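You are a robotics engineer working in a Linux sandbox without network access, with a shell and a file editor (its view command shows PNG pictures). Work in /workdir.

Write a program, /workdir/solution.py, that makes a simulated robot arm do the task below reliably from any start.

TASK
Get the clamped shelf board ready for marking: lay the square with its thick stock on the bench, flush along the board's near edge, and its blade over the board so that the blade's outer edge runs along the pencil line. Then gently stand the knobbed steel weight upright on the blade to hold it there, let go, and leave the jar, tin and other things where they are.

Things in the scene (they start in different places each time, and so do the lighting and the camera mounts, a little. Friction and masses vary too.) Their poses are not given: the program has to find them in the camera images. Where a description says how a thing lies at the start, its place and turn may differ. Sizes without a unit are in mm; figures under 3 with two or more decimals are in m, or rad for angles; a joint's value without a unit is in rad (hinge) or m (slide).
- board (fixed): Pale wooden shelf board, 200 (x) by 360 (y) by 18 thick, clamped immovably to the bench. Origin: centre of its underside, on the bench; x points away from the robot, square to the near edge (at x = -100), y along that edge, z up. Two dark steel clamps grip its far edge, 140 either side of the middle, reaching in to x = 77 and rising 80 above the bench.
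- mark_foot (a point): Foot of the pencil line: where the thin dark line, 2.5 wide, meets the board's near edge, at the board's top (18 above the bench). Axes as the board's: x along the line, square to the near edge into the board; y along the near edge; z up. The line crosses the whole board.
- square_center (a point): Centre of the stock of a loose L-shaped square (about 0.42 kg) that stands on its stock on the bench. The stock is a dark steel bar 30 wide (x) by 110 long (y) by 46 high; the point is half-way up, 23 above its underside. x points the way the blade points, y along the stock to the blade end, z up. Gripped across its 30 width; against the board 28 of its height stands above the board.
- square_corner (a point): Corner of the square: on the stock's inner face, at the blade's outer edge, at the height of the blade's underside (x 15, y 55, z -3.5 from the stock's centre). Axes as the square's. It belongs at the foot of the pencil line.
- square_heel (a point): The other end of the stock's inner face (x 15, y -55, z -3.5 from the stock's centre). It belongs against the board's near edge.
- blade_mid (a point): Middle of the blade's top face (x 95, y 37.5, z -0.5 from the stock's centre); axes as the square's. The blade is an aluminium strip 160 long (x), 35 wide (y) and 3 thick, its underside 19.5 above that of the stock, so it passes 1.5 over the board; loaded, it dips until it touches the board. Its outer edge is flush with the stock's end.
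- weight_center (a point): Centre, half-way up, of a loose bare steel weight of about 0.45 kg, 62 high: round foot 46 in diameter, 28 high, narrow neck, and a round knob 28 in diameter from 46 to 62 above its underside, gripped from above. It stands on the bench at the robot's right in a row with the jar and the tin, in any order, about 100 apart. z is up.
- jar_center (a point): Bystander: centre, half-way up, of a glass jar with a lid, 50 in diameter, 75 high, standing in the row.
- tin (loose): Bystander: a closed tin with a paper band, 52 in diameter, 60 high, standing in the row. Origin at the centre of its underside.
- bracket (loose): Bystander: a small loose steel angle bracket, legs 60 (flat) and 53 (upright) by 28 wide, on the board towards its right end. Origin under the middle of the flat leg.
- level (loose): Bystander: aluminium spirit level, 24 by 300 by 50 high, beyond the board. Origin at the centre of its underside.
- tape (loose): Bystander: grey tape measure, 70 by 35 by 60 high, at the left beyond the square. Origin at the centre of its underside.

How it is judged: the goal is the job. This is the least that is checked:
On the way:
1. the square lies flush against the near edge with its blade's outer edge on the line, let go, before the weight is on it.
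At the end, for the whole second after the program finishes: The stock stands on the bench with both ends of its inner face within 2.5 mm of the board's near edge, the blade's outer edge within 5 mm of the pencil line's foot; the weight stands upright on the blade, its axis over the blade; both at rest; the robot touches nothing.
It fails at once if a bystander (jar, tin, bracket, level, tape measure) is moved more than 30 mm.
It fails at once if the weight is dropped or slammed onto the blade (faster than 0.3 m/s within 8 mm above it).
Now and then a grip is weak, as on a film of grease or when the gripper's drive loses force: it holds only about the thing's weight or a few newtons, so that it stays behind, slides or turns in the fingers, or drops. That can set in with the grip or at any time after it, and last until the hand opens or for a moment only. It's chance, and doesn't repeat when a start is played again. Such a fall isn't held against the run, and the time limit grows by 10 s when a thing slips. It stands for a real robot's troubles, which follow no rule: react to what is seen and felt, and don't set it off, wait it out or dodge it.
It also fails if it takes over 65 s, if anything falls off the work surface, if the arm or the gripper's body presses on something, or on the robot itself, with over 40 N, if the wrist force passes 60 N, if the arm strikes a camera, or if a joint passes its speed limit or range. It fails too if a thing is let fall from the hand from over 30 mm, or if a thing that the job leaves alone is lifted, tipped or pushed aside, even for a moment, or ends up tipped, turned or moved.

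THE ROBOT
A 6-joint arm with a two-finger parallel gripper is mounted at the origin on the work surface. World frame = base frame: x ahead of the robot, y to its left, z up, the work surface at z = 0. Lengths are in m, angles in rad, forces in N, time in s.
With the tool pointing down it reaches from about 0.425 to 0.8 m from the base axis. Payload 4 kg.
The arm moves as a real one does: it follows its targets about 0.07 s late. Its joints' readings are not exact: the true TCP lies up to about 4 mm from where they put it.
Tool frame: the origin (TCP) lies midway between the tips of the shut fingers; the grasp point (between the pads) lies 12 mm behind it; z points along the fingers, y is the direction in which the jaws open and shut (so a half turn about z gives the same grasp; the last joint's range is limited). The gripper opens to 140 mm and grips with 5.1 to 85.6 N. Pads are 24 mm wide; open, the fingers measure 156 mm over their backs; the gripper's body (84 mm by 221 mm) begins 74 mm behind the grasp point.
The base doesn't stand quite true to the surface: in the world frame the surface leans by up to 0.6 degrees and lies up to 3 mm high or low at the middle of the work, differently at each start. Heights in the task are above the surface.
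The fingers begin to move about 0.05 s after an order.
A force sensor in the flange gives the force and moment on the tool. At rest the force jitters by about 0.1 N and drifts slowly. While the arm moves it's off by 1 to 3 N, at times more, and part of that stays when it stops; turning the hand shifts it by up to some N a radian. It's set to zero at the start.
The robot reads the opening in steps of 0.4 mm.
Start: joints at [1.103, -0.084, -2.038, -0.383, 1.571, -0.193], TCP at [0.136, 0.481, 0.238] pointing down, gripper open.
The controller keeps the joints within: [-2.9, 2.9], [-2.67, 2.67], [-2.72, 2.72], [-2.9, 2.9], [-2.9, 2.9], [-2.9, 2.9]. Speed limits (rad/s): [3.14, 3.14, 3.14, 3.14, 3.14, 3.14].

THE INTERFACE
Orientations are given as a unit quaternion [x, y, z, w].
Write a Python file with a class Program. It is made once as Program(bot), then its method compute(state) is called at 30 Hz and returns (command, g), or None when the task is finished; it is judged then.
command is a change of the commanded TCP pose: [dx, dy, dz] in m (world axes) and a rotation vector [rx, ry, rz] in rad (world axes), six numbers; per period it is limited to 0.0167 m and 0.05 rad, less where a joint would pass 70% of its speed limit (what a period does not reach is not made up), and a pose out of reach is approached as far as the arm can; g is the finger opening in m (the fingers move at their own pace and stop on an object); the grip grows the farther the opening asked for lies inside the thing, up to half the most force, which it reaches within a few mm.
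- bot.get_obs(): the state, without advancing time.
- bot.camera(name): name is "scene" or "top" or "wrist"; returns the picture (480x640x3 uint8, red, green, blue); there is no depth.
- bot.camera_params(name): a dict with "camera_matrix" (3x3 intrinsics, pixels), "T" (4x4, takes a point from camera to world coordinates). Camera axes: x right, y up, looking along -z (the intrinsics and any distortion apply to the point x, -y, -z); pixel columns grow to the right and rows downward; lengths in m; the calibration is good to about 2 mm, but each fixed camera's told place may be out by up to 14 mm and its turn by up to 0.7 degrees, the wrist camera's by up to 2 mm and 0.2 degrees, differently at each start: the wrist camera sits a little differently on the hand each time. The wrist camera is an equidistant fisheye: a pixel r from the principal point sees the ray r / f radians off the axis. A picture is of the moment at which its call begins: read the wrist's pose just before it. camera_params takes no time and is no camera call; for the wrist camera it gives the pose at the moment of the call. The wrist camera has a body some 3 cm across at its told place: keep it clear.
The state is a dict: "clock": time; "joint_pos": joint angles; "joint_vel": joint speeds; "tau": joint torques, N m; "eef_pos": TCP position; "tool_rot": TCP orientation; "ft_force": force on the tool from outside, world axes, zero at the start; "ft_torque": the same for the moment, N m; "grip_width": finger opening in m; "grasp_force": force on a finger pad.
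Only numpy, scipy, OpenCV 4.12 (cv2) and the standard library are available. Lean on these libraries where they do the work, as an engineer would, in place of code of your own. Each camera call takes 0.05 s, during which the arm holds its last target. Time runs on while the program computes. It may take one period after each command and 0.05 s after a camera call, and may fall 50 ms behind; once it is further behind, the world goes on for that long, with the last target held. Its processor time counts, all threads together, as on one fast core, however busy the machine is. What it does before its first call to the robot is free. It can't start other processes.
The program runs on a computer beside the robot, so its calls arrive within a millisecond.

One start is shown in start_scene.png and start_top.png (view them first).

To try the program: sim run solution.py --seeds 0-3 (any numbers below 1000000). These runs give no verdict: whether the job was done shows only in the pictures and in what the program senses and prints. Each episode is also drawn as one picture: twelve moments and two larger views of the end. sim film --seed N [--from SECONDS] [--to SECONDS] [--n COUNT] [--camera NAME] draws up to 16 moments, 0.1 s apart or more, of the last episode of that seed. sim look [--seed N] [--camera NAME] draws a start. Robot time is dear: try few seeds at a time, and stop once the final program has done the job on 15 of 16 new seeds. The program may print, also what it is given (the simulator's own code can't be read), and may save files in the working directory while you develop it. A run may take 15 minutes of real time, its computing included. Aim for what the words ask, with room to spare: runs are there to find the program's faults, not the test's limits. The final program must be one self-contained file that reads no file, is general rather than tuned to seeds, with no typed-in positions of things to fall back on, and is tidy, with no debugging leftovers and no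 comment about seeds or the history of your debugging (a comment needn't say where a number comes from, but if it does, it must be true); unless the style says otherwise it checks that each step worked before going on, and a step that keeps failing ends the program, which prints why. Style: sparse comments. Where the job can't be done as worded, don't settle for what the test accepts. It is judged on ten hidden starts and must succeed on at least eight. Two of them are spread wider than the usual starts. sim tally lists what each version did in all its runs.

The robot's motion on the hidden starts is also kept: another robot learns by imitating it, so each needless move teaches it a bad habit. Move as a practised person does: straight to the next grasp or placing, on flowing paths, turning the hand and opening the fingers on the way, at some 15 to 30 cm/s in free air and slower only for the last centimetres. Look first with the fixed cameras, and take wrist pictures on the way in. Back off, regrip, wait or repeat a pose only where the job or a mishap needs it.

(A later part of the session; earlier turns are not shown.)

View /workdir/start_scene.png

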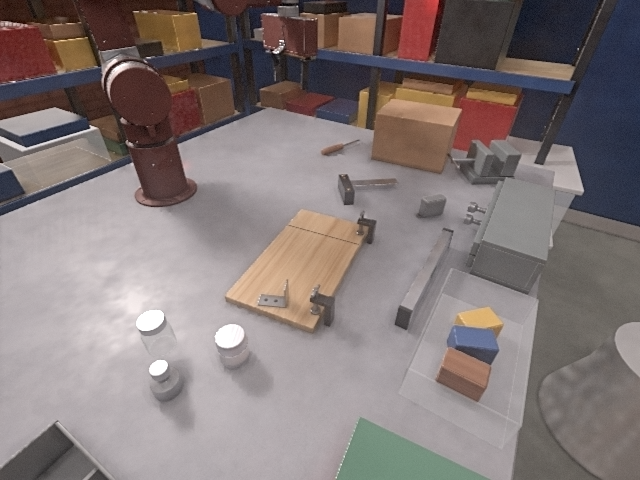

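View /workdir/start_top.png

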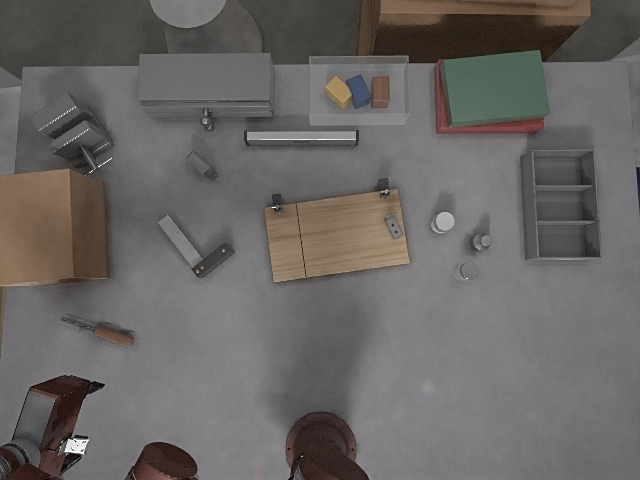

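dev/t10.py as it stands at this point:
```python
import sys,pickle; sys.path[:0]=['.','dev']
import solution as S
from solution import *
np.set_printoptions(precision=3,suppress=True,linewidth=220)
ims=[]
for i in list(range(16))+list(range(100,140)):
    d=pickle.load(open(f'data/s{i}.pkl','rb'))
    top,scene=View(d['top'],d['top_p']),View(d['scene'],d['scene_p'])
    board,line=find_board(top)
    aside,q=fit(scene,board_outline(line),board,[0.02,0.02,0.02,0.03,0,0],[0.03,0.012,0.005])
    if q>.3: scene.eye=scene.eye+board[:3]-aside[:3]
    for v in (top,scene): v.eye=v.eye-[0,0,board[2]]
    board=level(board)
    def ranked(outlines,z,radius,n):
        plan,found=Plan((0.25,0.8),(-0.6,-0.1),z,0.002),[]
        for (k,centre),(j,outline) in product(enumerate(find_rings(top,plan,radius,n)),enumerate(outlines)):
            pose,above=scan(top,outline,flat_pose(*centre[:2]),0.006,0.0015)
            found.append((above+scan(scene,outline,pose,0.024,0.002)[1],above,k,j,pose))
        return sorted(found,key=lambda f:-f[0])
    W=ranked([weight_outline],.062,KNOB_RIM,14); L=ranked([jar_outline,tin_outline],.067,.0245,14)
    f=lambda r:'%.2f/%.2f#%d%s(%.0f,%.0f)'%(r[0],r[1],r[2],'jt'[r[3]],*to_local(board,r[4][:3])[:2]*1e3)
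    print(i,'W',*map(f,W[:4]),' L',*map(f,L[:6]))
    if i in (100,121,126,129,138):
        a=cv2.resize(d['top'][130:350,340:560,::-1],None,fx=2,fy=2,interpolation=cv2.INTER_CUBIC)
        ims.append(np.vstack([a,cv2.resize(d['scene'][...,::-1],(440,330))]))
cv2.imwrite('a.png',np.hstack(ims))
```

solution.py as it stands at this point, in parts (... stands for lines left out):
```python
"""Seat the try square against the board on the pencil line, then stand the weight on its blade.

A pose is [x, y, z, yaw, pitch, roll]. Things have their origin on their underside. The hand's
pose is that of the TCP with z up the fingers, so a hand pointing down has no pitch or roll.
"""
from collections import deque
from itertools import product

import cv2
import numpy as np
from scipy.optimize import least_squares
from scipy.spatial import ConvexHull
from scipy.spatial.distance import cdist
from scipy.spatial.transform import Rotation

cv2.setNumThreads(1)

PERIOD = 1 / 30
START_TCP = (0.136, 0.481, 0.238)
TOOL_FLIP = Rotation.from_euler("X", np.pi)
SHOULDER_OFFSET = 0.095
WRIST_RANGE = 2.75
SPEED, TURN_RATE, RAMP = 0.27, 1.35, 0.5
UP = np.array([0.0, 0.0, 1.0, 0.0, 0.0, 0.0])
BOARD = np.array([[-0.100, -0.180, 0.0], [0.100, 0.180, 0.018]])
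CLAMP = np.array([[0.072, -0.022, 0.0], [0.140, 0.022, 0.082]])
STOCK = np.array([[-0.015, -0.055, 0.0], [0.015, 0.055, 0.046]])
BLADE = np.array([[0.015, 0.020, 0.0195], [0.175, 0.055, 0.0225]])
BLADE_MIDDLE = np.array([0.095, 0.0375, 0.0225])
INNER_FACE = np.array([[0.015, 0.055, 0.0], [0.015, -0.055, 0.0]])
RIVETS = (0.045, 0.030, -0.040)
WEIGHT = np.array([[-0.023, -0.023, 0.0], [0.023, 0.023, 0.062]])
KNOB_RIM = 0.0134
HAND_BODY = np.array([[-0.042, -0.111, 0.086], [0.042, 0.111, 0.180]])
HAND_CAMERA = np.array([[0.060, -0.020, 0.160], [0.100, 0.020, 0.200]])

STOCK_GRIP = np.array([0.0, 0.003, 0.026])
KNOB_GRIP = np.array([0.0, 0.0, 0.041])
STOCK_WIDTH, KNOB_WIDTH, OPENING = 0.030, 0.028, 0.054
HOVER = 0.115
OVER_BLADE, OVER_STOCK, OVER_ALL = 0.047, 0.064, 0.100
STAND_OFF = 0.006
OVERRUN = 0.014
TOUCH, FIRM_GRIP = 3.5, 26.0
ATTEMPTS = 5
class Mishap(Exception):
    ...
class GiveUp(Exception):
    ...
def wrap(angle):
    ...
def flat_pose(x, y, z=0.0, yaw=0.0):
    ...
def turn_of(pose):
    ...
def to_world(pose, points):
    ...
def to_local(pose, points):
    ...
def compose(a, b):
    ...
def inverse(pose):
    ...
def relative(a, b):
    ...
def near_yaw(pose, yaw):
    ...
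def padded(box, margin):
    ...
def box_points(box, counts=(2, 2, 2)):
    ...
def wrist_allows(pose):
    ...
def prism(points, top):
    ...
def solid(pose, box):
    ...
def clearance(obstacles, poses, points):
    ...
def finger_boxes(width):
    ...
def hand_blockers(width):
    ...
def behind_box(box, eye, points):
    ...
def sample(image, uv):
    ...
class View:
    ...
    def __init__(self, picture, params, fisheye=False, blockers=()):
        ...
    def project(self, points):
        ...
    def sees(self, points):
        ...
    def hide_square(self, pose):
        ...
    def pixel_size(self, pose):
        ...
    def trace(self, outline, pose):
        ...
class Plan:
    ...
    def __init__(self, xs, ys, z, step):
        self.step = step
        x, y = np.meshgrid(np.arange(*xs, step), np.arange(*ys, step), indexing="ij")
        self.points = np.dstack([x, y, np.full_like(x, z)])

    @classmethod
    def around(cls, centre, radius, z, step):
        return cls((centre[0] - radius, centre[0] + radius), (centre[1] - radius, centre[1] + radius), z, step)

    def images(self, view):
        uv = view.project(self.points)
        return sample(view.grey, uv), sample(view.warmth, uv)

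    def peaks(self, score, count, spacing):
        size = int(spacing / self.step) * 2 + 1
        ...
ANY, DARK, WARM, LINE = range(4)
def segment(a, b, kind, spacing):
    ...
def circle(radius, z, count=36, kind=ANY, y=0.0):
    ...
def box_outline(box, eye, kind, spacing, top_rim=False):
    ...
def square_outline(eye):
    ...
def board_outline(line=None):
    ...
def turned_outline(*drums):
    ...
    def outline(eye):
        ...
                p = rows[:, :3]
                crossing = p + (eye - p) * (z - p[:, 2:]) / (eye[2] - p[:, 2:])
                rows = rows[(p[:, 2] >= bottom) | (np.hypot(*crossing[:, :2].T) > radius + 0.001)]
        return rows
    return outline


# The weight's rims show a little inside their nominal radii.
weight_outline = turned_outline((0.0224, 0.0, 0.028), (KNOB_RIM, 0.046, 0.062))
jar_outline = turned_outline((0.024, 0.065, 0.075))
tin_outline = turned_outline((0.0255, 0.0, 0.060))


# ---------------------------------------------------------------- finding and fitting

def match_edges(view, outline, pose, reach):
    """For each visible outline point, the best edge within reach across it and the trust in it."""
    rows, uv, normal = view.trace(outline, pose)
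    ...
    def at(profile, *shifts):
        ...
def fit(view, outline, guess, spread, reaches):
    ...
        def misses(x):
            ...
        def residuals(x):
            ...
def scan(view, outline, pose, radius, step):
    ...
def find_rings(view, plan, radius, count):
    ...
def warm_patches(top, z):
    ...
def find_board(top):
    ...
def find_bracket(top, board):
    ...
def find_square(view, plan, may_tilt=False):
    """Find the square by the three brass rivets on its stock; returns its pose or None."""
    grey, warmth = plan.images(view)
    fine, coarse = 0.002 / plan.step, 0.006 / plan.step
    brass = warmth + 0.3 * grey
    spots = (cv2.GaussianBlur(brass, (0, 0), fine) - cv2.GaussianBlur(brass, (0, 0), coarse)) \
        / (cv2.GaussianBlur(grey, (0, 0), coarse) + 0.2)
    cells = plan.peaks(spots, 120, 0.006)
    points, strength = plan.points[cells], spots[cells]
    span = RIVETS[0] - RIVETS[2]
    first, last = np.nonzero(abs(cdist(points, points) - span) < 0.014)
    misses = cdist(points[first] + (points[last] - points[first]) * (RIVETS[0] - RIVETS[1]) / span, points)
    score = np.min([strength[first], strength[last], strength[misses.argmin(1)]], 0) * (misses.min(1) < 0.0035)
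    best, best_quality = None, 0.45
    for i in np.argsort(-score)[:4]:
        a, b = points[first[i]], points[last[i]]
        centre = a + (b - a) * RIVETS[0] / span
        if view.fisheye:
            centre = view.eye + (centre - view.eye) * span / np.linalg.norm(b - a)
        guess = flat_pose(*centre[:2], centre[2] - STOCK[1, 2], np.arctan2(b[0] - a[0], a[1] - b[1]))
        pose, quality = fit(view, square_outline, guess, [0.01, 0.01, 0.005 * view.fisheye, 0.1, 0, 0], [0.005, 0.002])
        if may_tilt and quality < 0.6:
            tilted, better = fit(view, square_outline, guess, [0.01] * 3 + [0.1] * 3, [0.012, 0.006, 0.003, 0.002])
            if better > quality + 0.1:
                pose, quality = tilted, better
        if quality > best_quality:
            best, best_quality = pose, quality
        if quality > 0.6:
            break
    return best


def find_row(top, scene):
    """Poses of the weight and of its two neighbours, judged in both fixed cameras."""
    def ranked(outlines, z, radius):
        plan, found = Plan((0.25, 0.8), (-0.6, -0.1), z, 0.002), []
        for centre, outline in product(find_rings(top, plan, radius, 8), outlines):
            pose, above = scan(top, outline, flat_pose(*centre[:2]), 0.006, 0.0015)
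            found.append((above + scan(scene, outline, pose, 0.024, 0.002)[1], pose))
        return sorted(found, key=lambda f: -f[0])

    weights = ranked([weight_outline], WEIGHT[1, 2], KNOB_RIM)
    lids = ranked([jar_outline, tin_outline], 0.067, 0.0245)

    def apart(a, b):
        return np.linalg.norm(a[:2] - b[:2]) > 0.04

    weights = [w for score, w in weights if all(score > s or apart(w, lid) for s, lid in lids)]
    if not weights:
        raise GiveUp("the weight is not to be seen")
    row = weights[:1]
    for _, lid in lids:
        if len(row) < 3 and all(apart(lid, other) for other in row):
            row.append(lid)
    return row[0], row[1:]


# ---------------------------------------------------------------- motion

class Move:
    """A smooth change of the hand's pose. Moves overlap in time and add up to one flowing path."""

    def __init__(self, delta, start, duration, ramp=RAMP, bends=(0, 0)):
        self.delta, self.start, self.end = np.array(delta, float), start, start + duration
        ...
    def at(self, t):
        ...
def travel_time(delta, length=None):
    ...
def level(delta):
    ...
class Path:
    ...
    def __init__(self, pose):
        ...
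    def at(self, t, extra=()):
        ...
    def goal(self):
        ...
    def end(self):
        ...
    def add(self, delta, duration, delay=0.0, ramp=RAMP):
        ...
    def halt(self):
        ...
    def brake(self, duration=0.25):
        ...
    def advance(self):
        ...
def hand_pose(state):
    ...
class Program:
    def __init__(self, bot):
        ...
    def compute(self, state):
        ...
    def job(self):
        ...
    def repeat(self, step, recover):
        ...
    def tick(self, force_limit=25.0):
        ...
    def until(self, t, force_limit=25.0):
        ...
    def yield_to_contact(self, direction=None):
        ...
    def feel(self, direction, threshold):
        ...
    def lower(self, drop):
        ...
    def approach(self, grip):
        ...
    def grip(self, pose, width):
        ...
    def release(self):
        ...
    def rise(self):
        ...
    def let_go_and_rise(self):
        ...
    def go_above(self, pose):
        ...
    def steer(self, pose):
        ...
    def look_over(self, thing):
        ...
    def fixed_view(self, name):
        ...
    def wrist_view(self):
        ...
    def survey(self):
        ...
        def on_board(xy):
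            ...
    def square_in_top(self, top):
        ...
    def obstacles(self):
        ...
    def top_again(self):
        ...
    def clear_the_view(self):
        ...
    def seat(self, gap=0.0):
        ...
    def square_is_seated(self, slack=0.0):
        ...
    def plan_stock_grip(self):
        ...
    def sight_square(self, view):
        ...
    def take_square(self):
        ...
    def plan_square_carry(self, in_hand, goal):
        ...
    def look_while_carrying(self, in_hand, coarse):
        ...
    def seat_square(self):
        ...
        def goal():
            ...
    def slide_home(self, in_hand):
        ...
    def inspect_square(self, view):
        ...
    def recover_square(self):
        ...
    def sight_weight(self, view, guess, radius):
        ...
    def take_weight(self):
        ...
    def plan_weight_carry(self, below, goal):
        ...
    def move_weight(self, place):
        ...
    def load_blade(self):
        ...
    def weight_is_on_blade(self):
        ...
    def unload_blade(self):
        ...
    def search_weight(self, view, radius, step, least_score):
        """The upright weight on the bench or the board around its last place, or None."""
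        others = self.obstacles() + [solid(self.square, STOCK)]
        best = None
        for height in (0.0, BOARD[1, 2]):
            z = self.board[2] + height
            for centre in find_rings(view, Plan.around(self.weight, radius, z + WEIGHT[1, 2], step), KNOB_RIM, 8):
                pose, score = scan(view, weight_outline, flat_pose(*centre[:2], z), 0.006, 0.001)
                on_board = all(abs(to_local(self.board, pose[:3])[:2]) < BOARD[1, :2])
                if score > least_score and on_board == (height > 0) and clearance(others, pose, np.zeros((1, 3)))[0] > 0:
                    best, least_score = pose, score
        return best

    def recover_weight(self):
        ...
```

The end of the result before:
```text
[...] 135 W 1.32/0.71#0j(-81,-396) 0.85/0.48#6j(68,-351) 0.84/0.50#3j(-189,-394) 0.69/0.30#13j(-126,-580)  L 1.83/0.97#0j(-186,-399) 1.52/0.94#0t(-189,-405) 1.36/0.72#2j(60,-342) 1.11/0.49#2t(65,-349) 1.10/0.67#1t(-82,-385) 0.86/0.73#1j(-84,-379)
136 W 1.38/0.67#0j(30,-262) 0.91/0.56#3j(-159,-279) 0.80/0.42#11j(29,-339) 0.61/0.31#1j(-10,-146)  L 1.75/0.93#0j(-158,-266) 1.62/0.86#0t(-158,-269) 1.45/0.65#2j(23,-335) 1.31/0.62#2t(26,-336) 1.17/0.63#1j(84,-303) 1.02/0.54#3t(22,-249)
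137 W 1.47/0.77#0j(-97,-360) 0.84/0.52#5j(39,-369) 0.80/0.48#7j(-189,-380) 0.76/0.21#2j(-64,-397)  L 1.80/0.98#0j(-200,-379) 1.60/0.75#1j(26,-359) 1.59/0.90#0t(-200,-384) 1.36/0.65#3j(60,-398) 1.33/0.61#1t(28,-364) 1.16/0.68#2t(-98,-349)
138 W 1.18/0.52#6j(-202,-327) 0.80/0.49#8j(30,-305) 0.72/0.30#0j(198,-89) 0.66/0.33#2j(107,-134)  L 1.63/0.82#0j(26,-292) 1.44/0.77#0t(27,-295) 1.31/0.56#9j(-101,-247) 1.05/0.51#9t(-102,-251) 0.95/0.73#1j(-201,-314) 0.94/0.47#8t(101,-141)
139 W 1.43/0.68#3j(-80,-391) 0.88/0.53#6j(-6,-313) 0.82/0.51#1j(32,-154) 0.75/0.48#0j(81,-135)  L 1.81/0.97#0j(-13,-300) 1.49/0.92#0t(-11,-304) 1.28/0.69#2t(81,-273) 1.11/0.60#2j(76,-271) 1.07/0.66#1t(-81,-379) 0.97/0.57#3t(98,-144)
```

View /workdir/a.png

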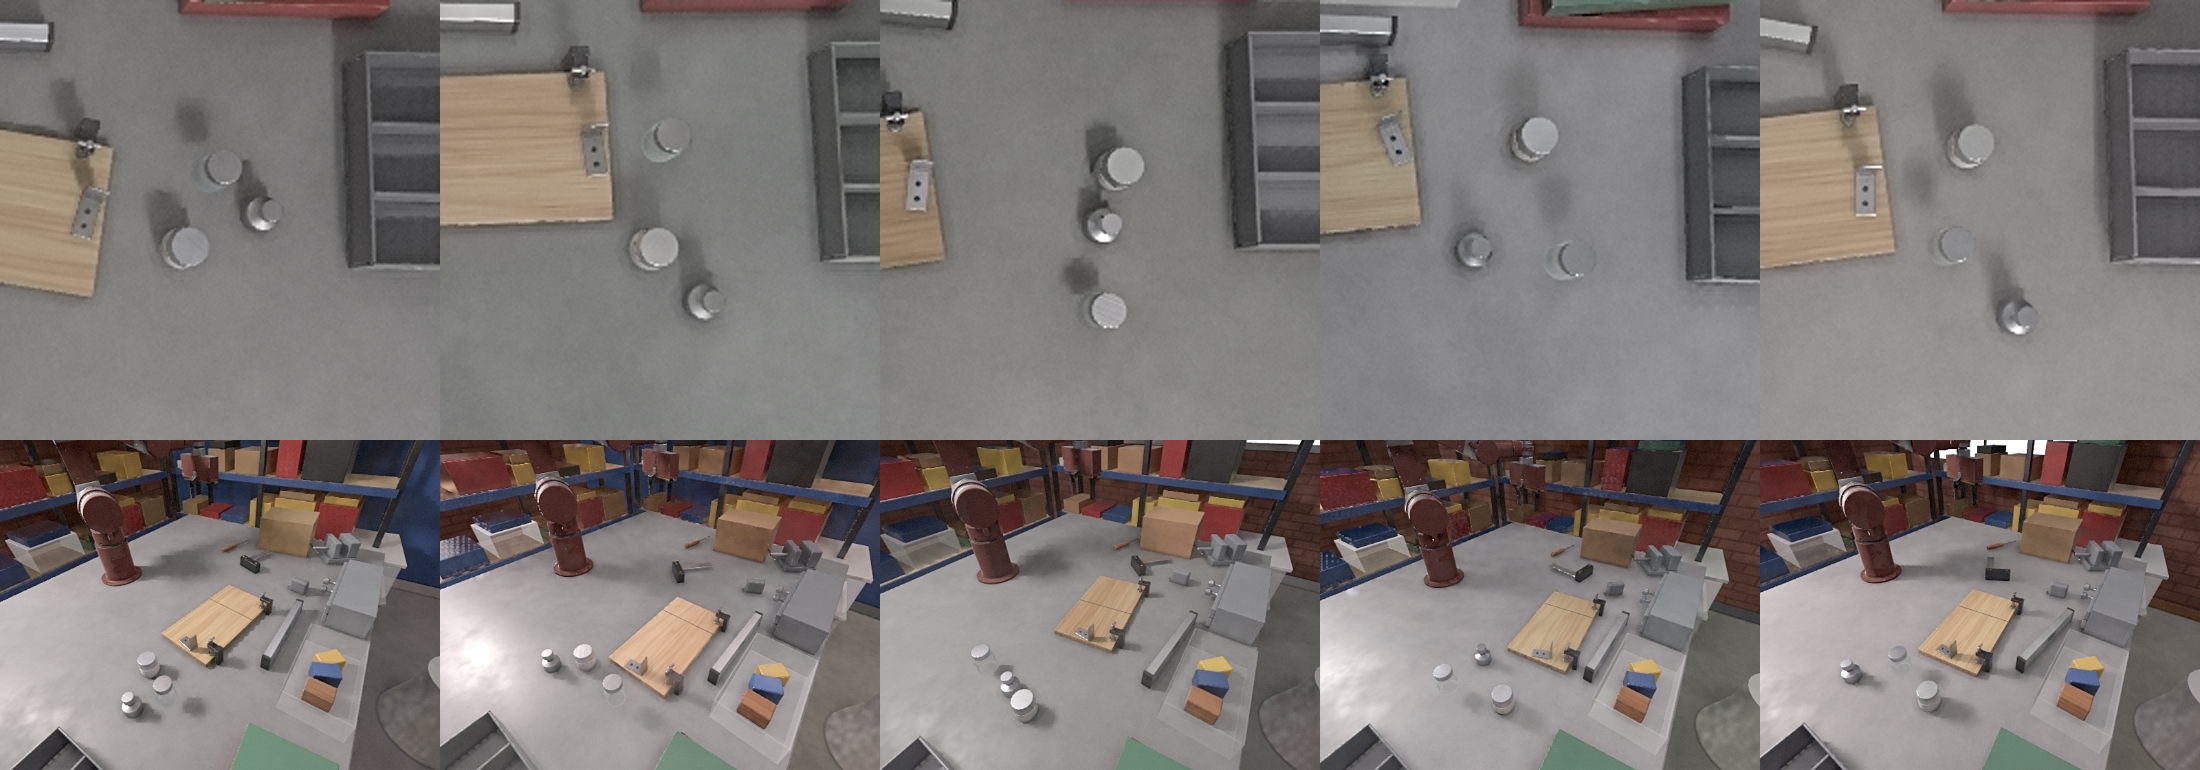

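```bash
cd /workdir && python3 - <<'E'
s=open('solution.py').read()
a=s.index('def find_row(top, scene):'); b=s.index('# ---------------------------------------------------------------- motion')
s=s[:a]+'''def weight_spots(view, plan):
    """Where on the plan the weight may stand, by the rim of its knob or of its foot."""
    return [*find_rings(view, plan.raised(WEIGHT[1, 2]), KNOB_RIM, 6),
            *find_rings(view, plan.raised(FOOT_HEIGHT), FOOT_RIM, 6)]


def find_row(top, scene):
    """Poses of the weight and of its two neighbours, judged in both fixed cameras."""
    def judged(centre, outline):
        pose, above = scan(top, outline, flat_pose(*centre[:2]), 0.0075, 0.0015)
        return above + scan(scene, outline, pose, 0.024, 0.002)[1], pose

    plan = Plan((0.25, 0.8), (-0.62, -0.1), 0.0, 0.002)
    weights = [judged(centre, weight_outline) for centre in weight_spots(top, plan)]
    lids = [judged(centre, lid_outline) for centre in find_rings(top, plan.raised(0.07), LID_RIM, 14)]
    rows = [(weight, *pair) for weight in weights for pair in combinations(lids, 2)]
    rows.sort(key=lambda row: -sum(score for score, _ in row))
    for (score, weight), (_, first), (_, second) in rows:
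        if score > 0.6 and pdist([weight[:2], first[:2], second[:2]]).min() > 0.045:
            return weight, [first, second]
    raise GiveUp("the weight is not to be seen")


'''+s[b:]
s=s.replace("from itertools import product","from itertools import combinations, product").replace("import cdist","import cdist, pdist")
s=s.replace("KNOB_RIM = 0.0134\n","FOOT_HEIGHT = 0.028\n# Rims show a little inside their nominal radii.\nKNOB_RIM, FOOT_RIM, LID_RIM = 0.0134, 0.0224, 0.0245\n")
s=s.replace('''# The weight's rims show a little inside their nominal radii.
weight_outline = turned_outline((0.0224, 0.0, 0.028), (KNOB_RIM, 0.046, 0.062))
jar_outline = turned_outline((0.024, 0.065, 0.075))
tin_outline = turned_outline((0.0255, 0.0, 0.060))
''','''weight_outline = turned_outline((FOOT_RIM, 0.0, FOOT_HEIGHT), (KNOB_RIM, 0.046, WEIGHT[1, 2]))
lid_outline = turned_outline((LID_RIM, 0.06, 0.07))
''')
s=s.replace('''        self.step = step
        x, y = np.meshgrid''','''        self.xs, self.ys, self.z, self.step = xs, ys, z, step
        x, y = np.meshgrid''')
s=s.replace('''    def images(self, view):''','''    def raised(self, height):
        return Plan(self.xs, self.ys, self.z + height, self.step)

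    def images(self, view):''')
a=s.index('        for height in (0.0, BOARD[1, 2]):'); b=s.index('        return best\n\n    def recover_weight')
s=s[:a]+'''        for height in (0.0, BOARD[1, 2]):
            z = self.board[2] + height
            for centre in weight_spots(view, Plan.around(self.weight, radius, z, step)):
                pose, score = scan(view, weight_outline, flat_pose(*centre[:2], z), 0.006, 0.001)
                on_board = all(abs(to_local(self.board, pose[:3])[:2]) < BOARD[1, :2])
                free = clearance(others, pose, np.zeros((1, 3)))[0] > 0
                if score > least_score and on_board == (height > 0) and free:
                    best, least_score = pose, score
'''+s[b:]
open('solution.py','w').write(s)
E
cat > dev/t10.py <<'E'
import sys,pickle,time; sys.path[:0]=['.','dev']
import solution as S
from solution import *
ims=[]
for i in list(range(16))+list(range(100,140)):
    d=pickle.load(open(f'data/s{i}.pkl','rb'))
    top,scene=View(d['top'],d['top_p']),View(d['scene'],d['scene_p'])
    board,line=find_board(top)
    aside,q=fit(scene,board_outline(line),board,[0.02,0.02,0.02,0.03,0,0],[0.03,0.012,0.005])
    if q>.3: scene.eye=scene.eye+board[:3]-aside[:3]
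    for v in (top,scene): v.eye=v.eye-[0,0,board[2]]
    t=time.process_time(); w,n=find_row(top,scene); t=time.process_time()-t
    def judged(centre, outline):
        pose, above = scan(top, outline, flat_pose(*centre[:2]), 0.0075, 0.0015)
        return above + scan(scene, outline, pose, 0.024, 0.002)[1], pose
    plan = Plan((0.25, 0.8), (-0.62, -0.1), 0.0, 0.002)
    W=[judged(c,weight_outline) for c in weight_spots(top,plan)]
    L=[judged(c,lid_outline) for c in find_rings(top,plan.raised(.07),LID_RIM,14)]
    far=lambda p,qs:all(np.linalg.norm(p[:2]-q[:2])>.045 for q in qs)
    print(i,'%.2fs'%t,'W %.2f'%max(s for s,p in W if not far(p,[w])),'elsewhere %.2f'%max([0]+[s for s,p in W if far(p,[w,*n])]),'L',['%.2f'%max(s for s,p in L if not far(p,[q])) for q in n],'else %.2f'%max(s for s,p in L if far(p,[w,*n])),'atW %.2f'%max([0]+[s for s,p in L if not far(p,[w])]))
    im=cv2.resize(d['top'][...,::-1],None,fx=1.3,fy=1.3)
    def pl(P,c): cv2.polylines(im,[np.round((top.project(P)+.5)*1.3*8-4).astype(np.int32)],True,c,1,cv2.LINE_AA,3)
    pl(to_world(w,circle(.014,.062)[:,:3]),(0,255,0))
    for q in n: pl(to_world(q,circle(.028,.07)[:,:3]),(0,0,255))
    ims.append(im[180:440,460:720])
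cv2.imwrite('a.png',np.vstack([np.hstack(ims[i:i+8]) for i in range(0,56,8)]))
E
python3 dev/t10.py 2>&1 | grep -v -i resource
```

View /workdir/a.png

```text
0 0.19s W 1.45 elsewhere 0.77 L ['1.76', '1.35'] else 0.79 atW 0.84
1 0.18s W 1.31 elsewhere 0.76 L ['1.77', '1.45'] else 0.92 atW 0.94
2 0.17s W 1.46 elsewhere 0.69 L ['1.76', '1.60'] else 0.96 atW 0.93
3 0.19s W 1.36 elsewhere 0.79 L ['1.77', '1.42'] else 0.80 atW 1.06
4 0.20s W 1.23 elsewhere 0.70 L ['1.88', '1.56'] else 0.82 atW 0.84
5 0.18s W 1.22 elsewhere 0.81 L ['1.70', '1.50'] else 0.96 atW 0.91
6 0.20s W 1.23 elsewhere 0.67 L ['1.53', '1.21'] else 0.97 atW 0.79
7 0.21s W 1.28 elsewhere 0.76 L ['1.74', '1.35'] else 0.81 atW 0.86
8 0.19s W 1.32 elsewhere 0.72 L ['1.85', '1.65'] else 0.92 atW 0.97
9 0.18s W 1.41 elsewhere 0.57 L ['1.77', '1.32'] else 0.97 atW 1.01
10 0.21s W 1.41 elsewhere 0.75 L ['1.79', '1.43'] else 0.80 atW 0.98
11 0.19s W 1.37 elsewhere 0.89 L ['1.74', '1.52'] else 0.86 atW 0.96
12 0.21s W 1.34 elsewhere 0.61 L ['1.76', '1.66'] else 0.84 atW 1.14
13 0.19s W 1.42 elsewhere 0.86 L ['1.81', '1.52'] else 1.04 atW 0.86
14 0.17s W 1.38 elsewhere 0.59 L ['1.71', '1.25'] else 0.74 atW 0.96
15 0.19s W 1.50 elsewhere 0.89 L ['1.75', '1.40'] else 1.24 atW 0.91
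100 0.21s W 1.20 elsewhere 0.75 L ['1.59', '1.39'] else 0.95 atW 1.11
101 0.20s W 1.27 elsewhere 0.71 L ['1.88', '1.44'] else 0.81 atW 1.04
102 0.20s W 1.32 elsewhere 0.75 L ['1.69', '1.32'] else 1.17 atW 0.95
103 0.18s W 1.45 elsewhere 0.56 L ['1.81', '1.55'] else 0.86 atW 0.97
104 0.18s W 1.41 elsewhere 0.70 L ['1.78', '1.44'] else 0.98 atW 1.04
105 0.20s W 1.39 elsewhere 0.70 L ['1.80', '1.51'] else 0.95 atW 0.91
106 0.18s W 1.49 elsewhere 0.72 L ['1.78', '1.51'] else 0.96 atW 1.12
107 0.20s W 1.08 elsewhere 0.55 L ['1.37', '1.30'] else 0.95 atW 0.82
108 0.20s W 1.33 elsewhere 0.75 L ['1.92', '1.66'] else 0.99 atW 1.18
109 0.18s W 1.35 elsewhere 0.68 L ['1.83', '1.50'] else 0.88 atW 0.98
110 0.19s W 1.28 elsewhere 0.75 L ['1.79', '1.48'] else 1.02 atW 1.02
111 0.19s W 1.42 elsewhere 0.86 L ['1.72', '1.40'] else 0.87 atW 1.24
112 0.19s W 1.24 elsewhere 0.71 L ['1.70', '1.25'] else 0.95 atW 0.96
113 0.19s W 1.34 elsewhere 0.74 L ['1.81', '1.36'] else 1.02 atW 1.02
114 0.20s W 1.34 elsewhere 0.75 L ['1.73', '1.61'] else 0.81 atW 0.86
115 0.22s W 1.33 elsewhere 0.74 L ['1.83', '1.39'] else 0.88 atW 0.98
116 0.20s W 1.28 elsewhere 0.75 L ['1.79', '1.48'] else 0.92 atW 0.74
117 0.21s W 1.45 elsewhere 0.68 L ['1.76', '1.49'] else 0.96 atW 1.02
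118 0.18s W 1.32 elsewhere 0.73 L ['1.82', '1.58'] else 0.82 atW 0.95
119 0.22s W 1.30 elsewhere 0.69 L ['1.71', '1.43'] else 1.03 atW 0.92
120 0.21s W 1.42 elsewhere 0.71 L ['1.88', '1.54'] else 1.13 atW 0.97
121 0.21s W 1.33 elsewhere 0.71 L ['1.71', '1.34'] else 0.95 atW 0.95
122 0.24s W 1.39 elsewhere 0.73 L ['1.79', '1.63'] else 0.92 atW 0.93
123 0.20s W 1.26 elsewhere 0.81 L ['1.76', '1.42'] else 0.89 atW 0.92
124 0.22s W 1.48 elsewhere 0.75 L ['1.80', '1.60'] else 1.08 atW 1.00
125 0.21s W 1.39 elsewhere 0.85 L ['1.66', '1.46'] else 1.08 atW 1.07
126 0.20s W 1.33 elsewhere 0.82 L ['1.78', '1.51'] else 1.11 atW 1.37
127 0.20s W 1.38 elsewhere 0.71 L ['1.71', '1.41'] else 0.96 atW 1.03
128 0.19s W 1.24 elsewhere 0.61 L ['1.65', '1.08'] else 0.92 atW 0.91
129 0.22s W 1.10 elsewhere 0.76 L ['1.64', '1.27'] else 0.96 atW 0.89
130 0.21s W 1.39 elsewhere 0.78 L ['1.71', '1.46'] else 1.03 atW 1.05
131 0.22s W 1.23 elsewhere 0.73 L ['1.74', '1.51'] else 0.85 atW 0.92
132 0.20s W 1.52 elsewhere 0.84 L ['1.81', '1.50'] else 1.17 atW 1.04
133 0.23s W 1.39 elsewhere 0.70 L ['1.77', '1.54'] else 0.90 atW 0.98
134 0.20s W 1.34 elsewhere 0.55 L ['1.77', '1.23'] else 0.88 atW 0.85
135 0.20s W 1.32 elsewhere 0.64 L ['1.83', '1.35'] else 0.83 atW 0.95
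136 0.22s W 1.39 elsewhere 0.61 L ['1.73', '1.45'] else 1.14 atW 0.92
137 0.18s W 1.47 elsewhere 0.94 L ['1.81', '1.60'] else 1.20 atW 0.98
138 0.21s W 1.17 elsewhere 0.72 L ['1.62', '1.30'] else 0.92 atW 0.90
139 0.20s W 1.43 elsewhere 0.83 L ['1.79', '1.11'] else 0.94 atW 0.95
```

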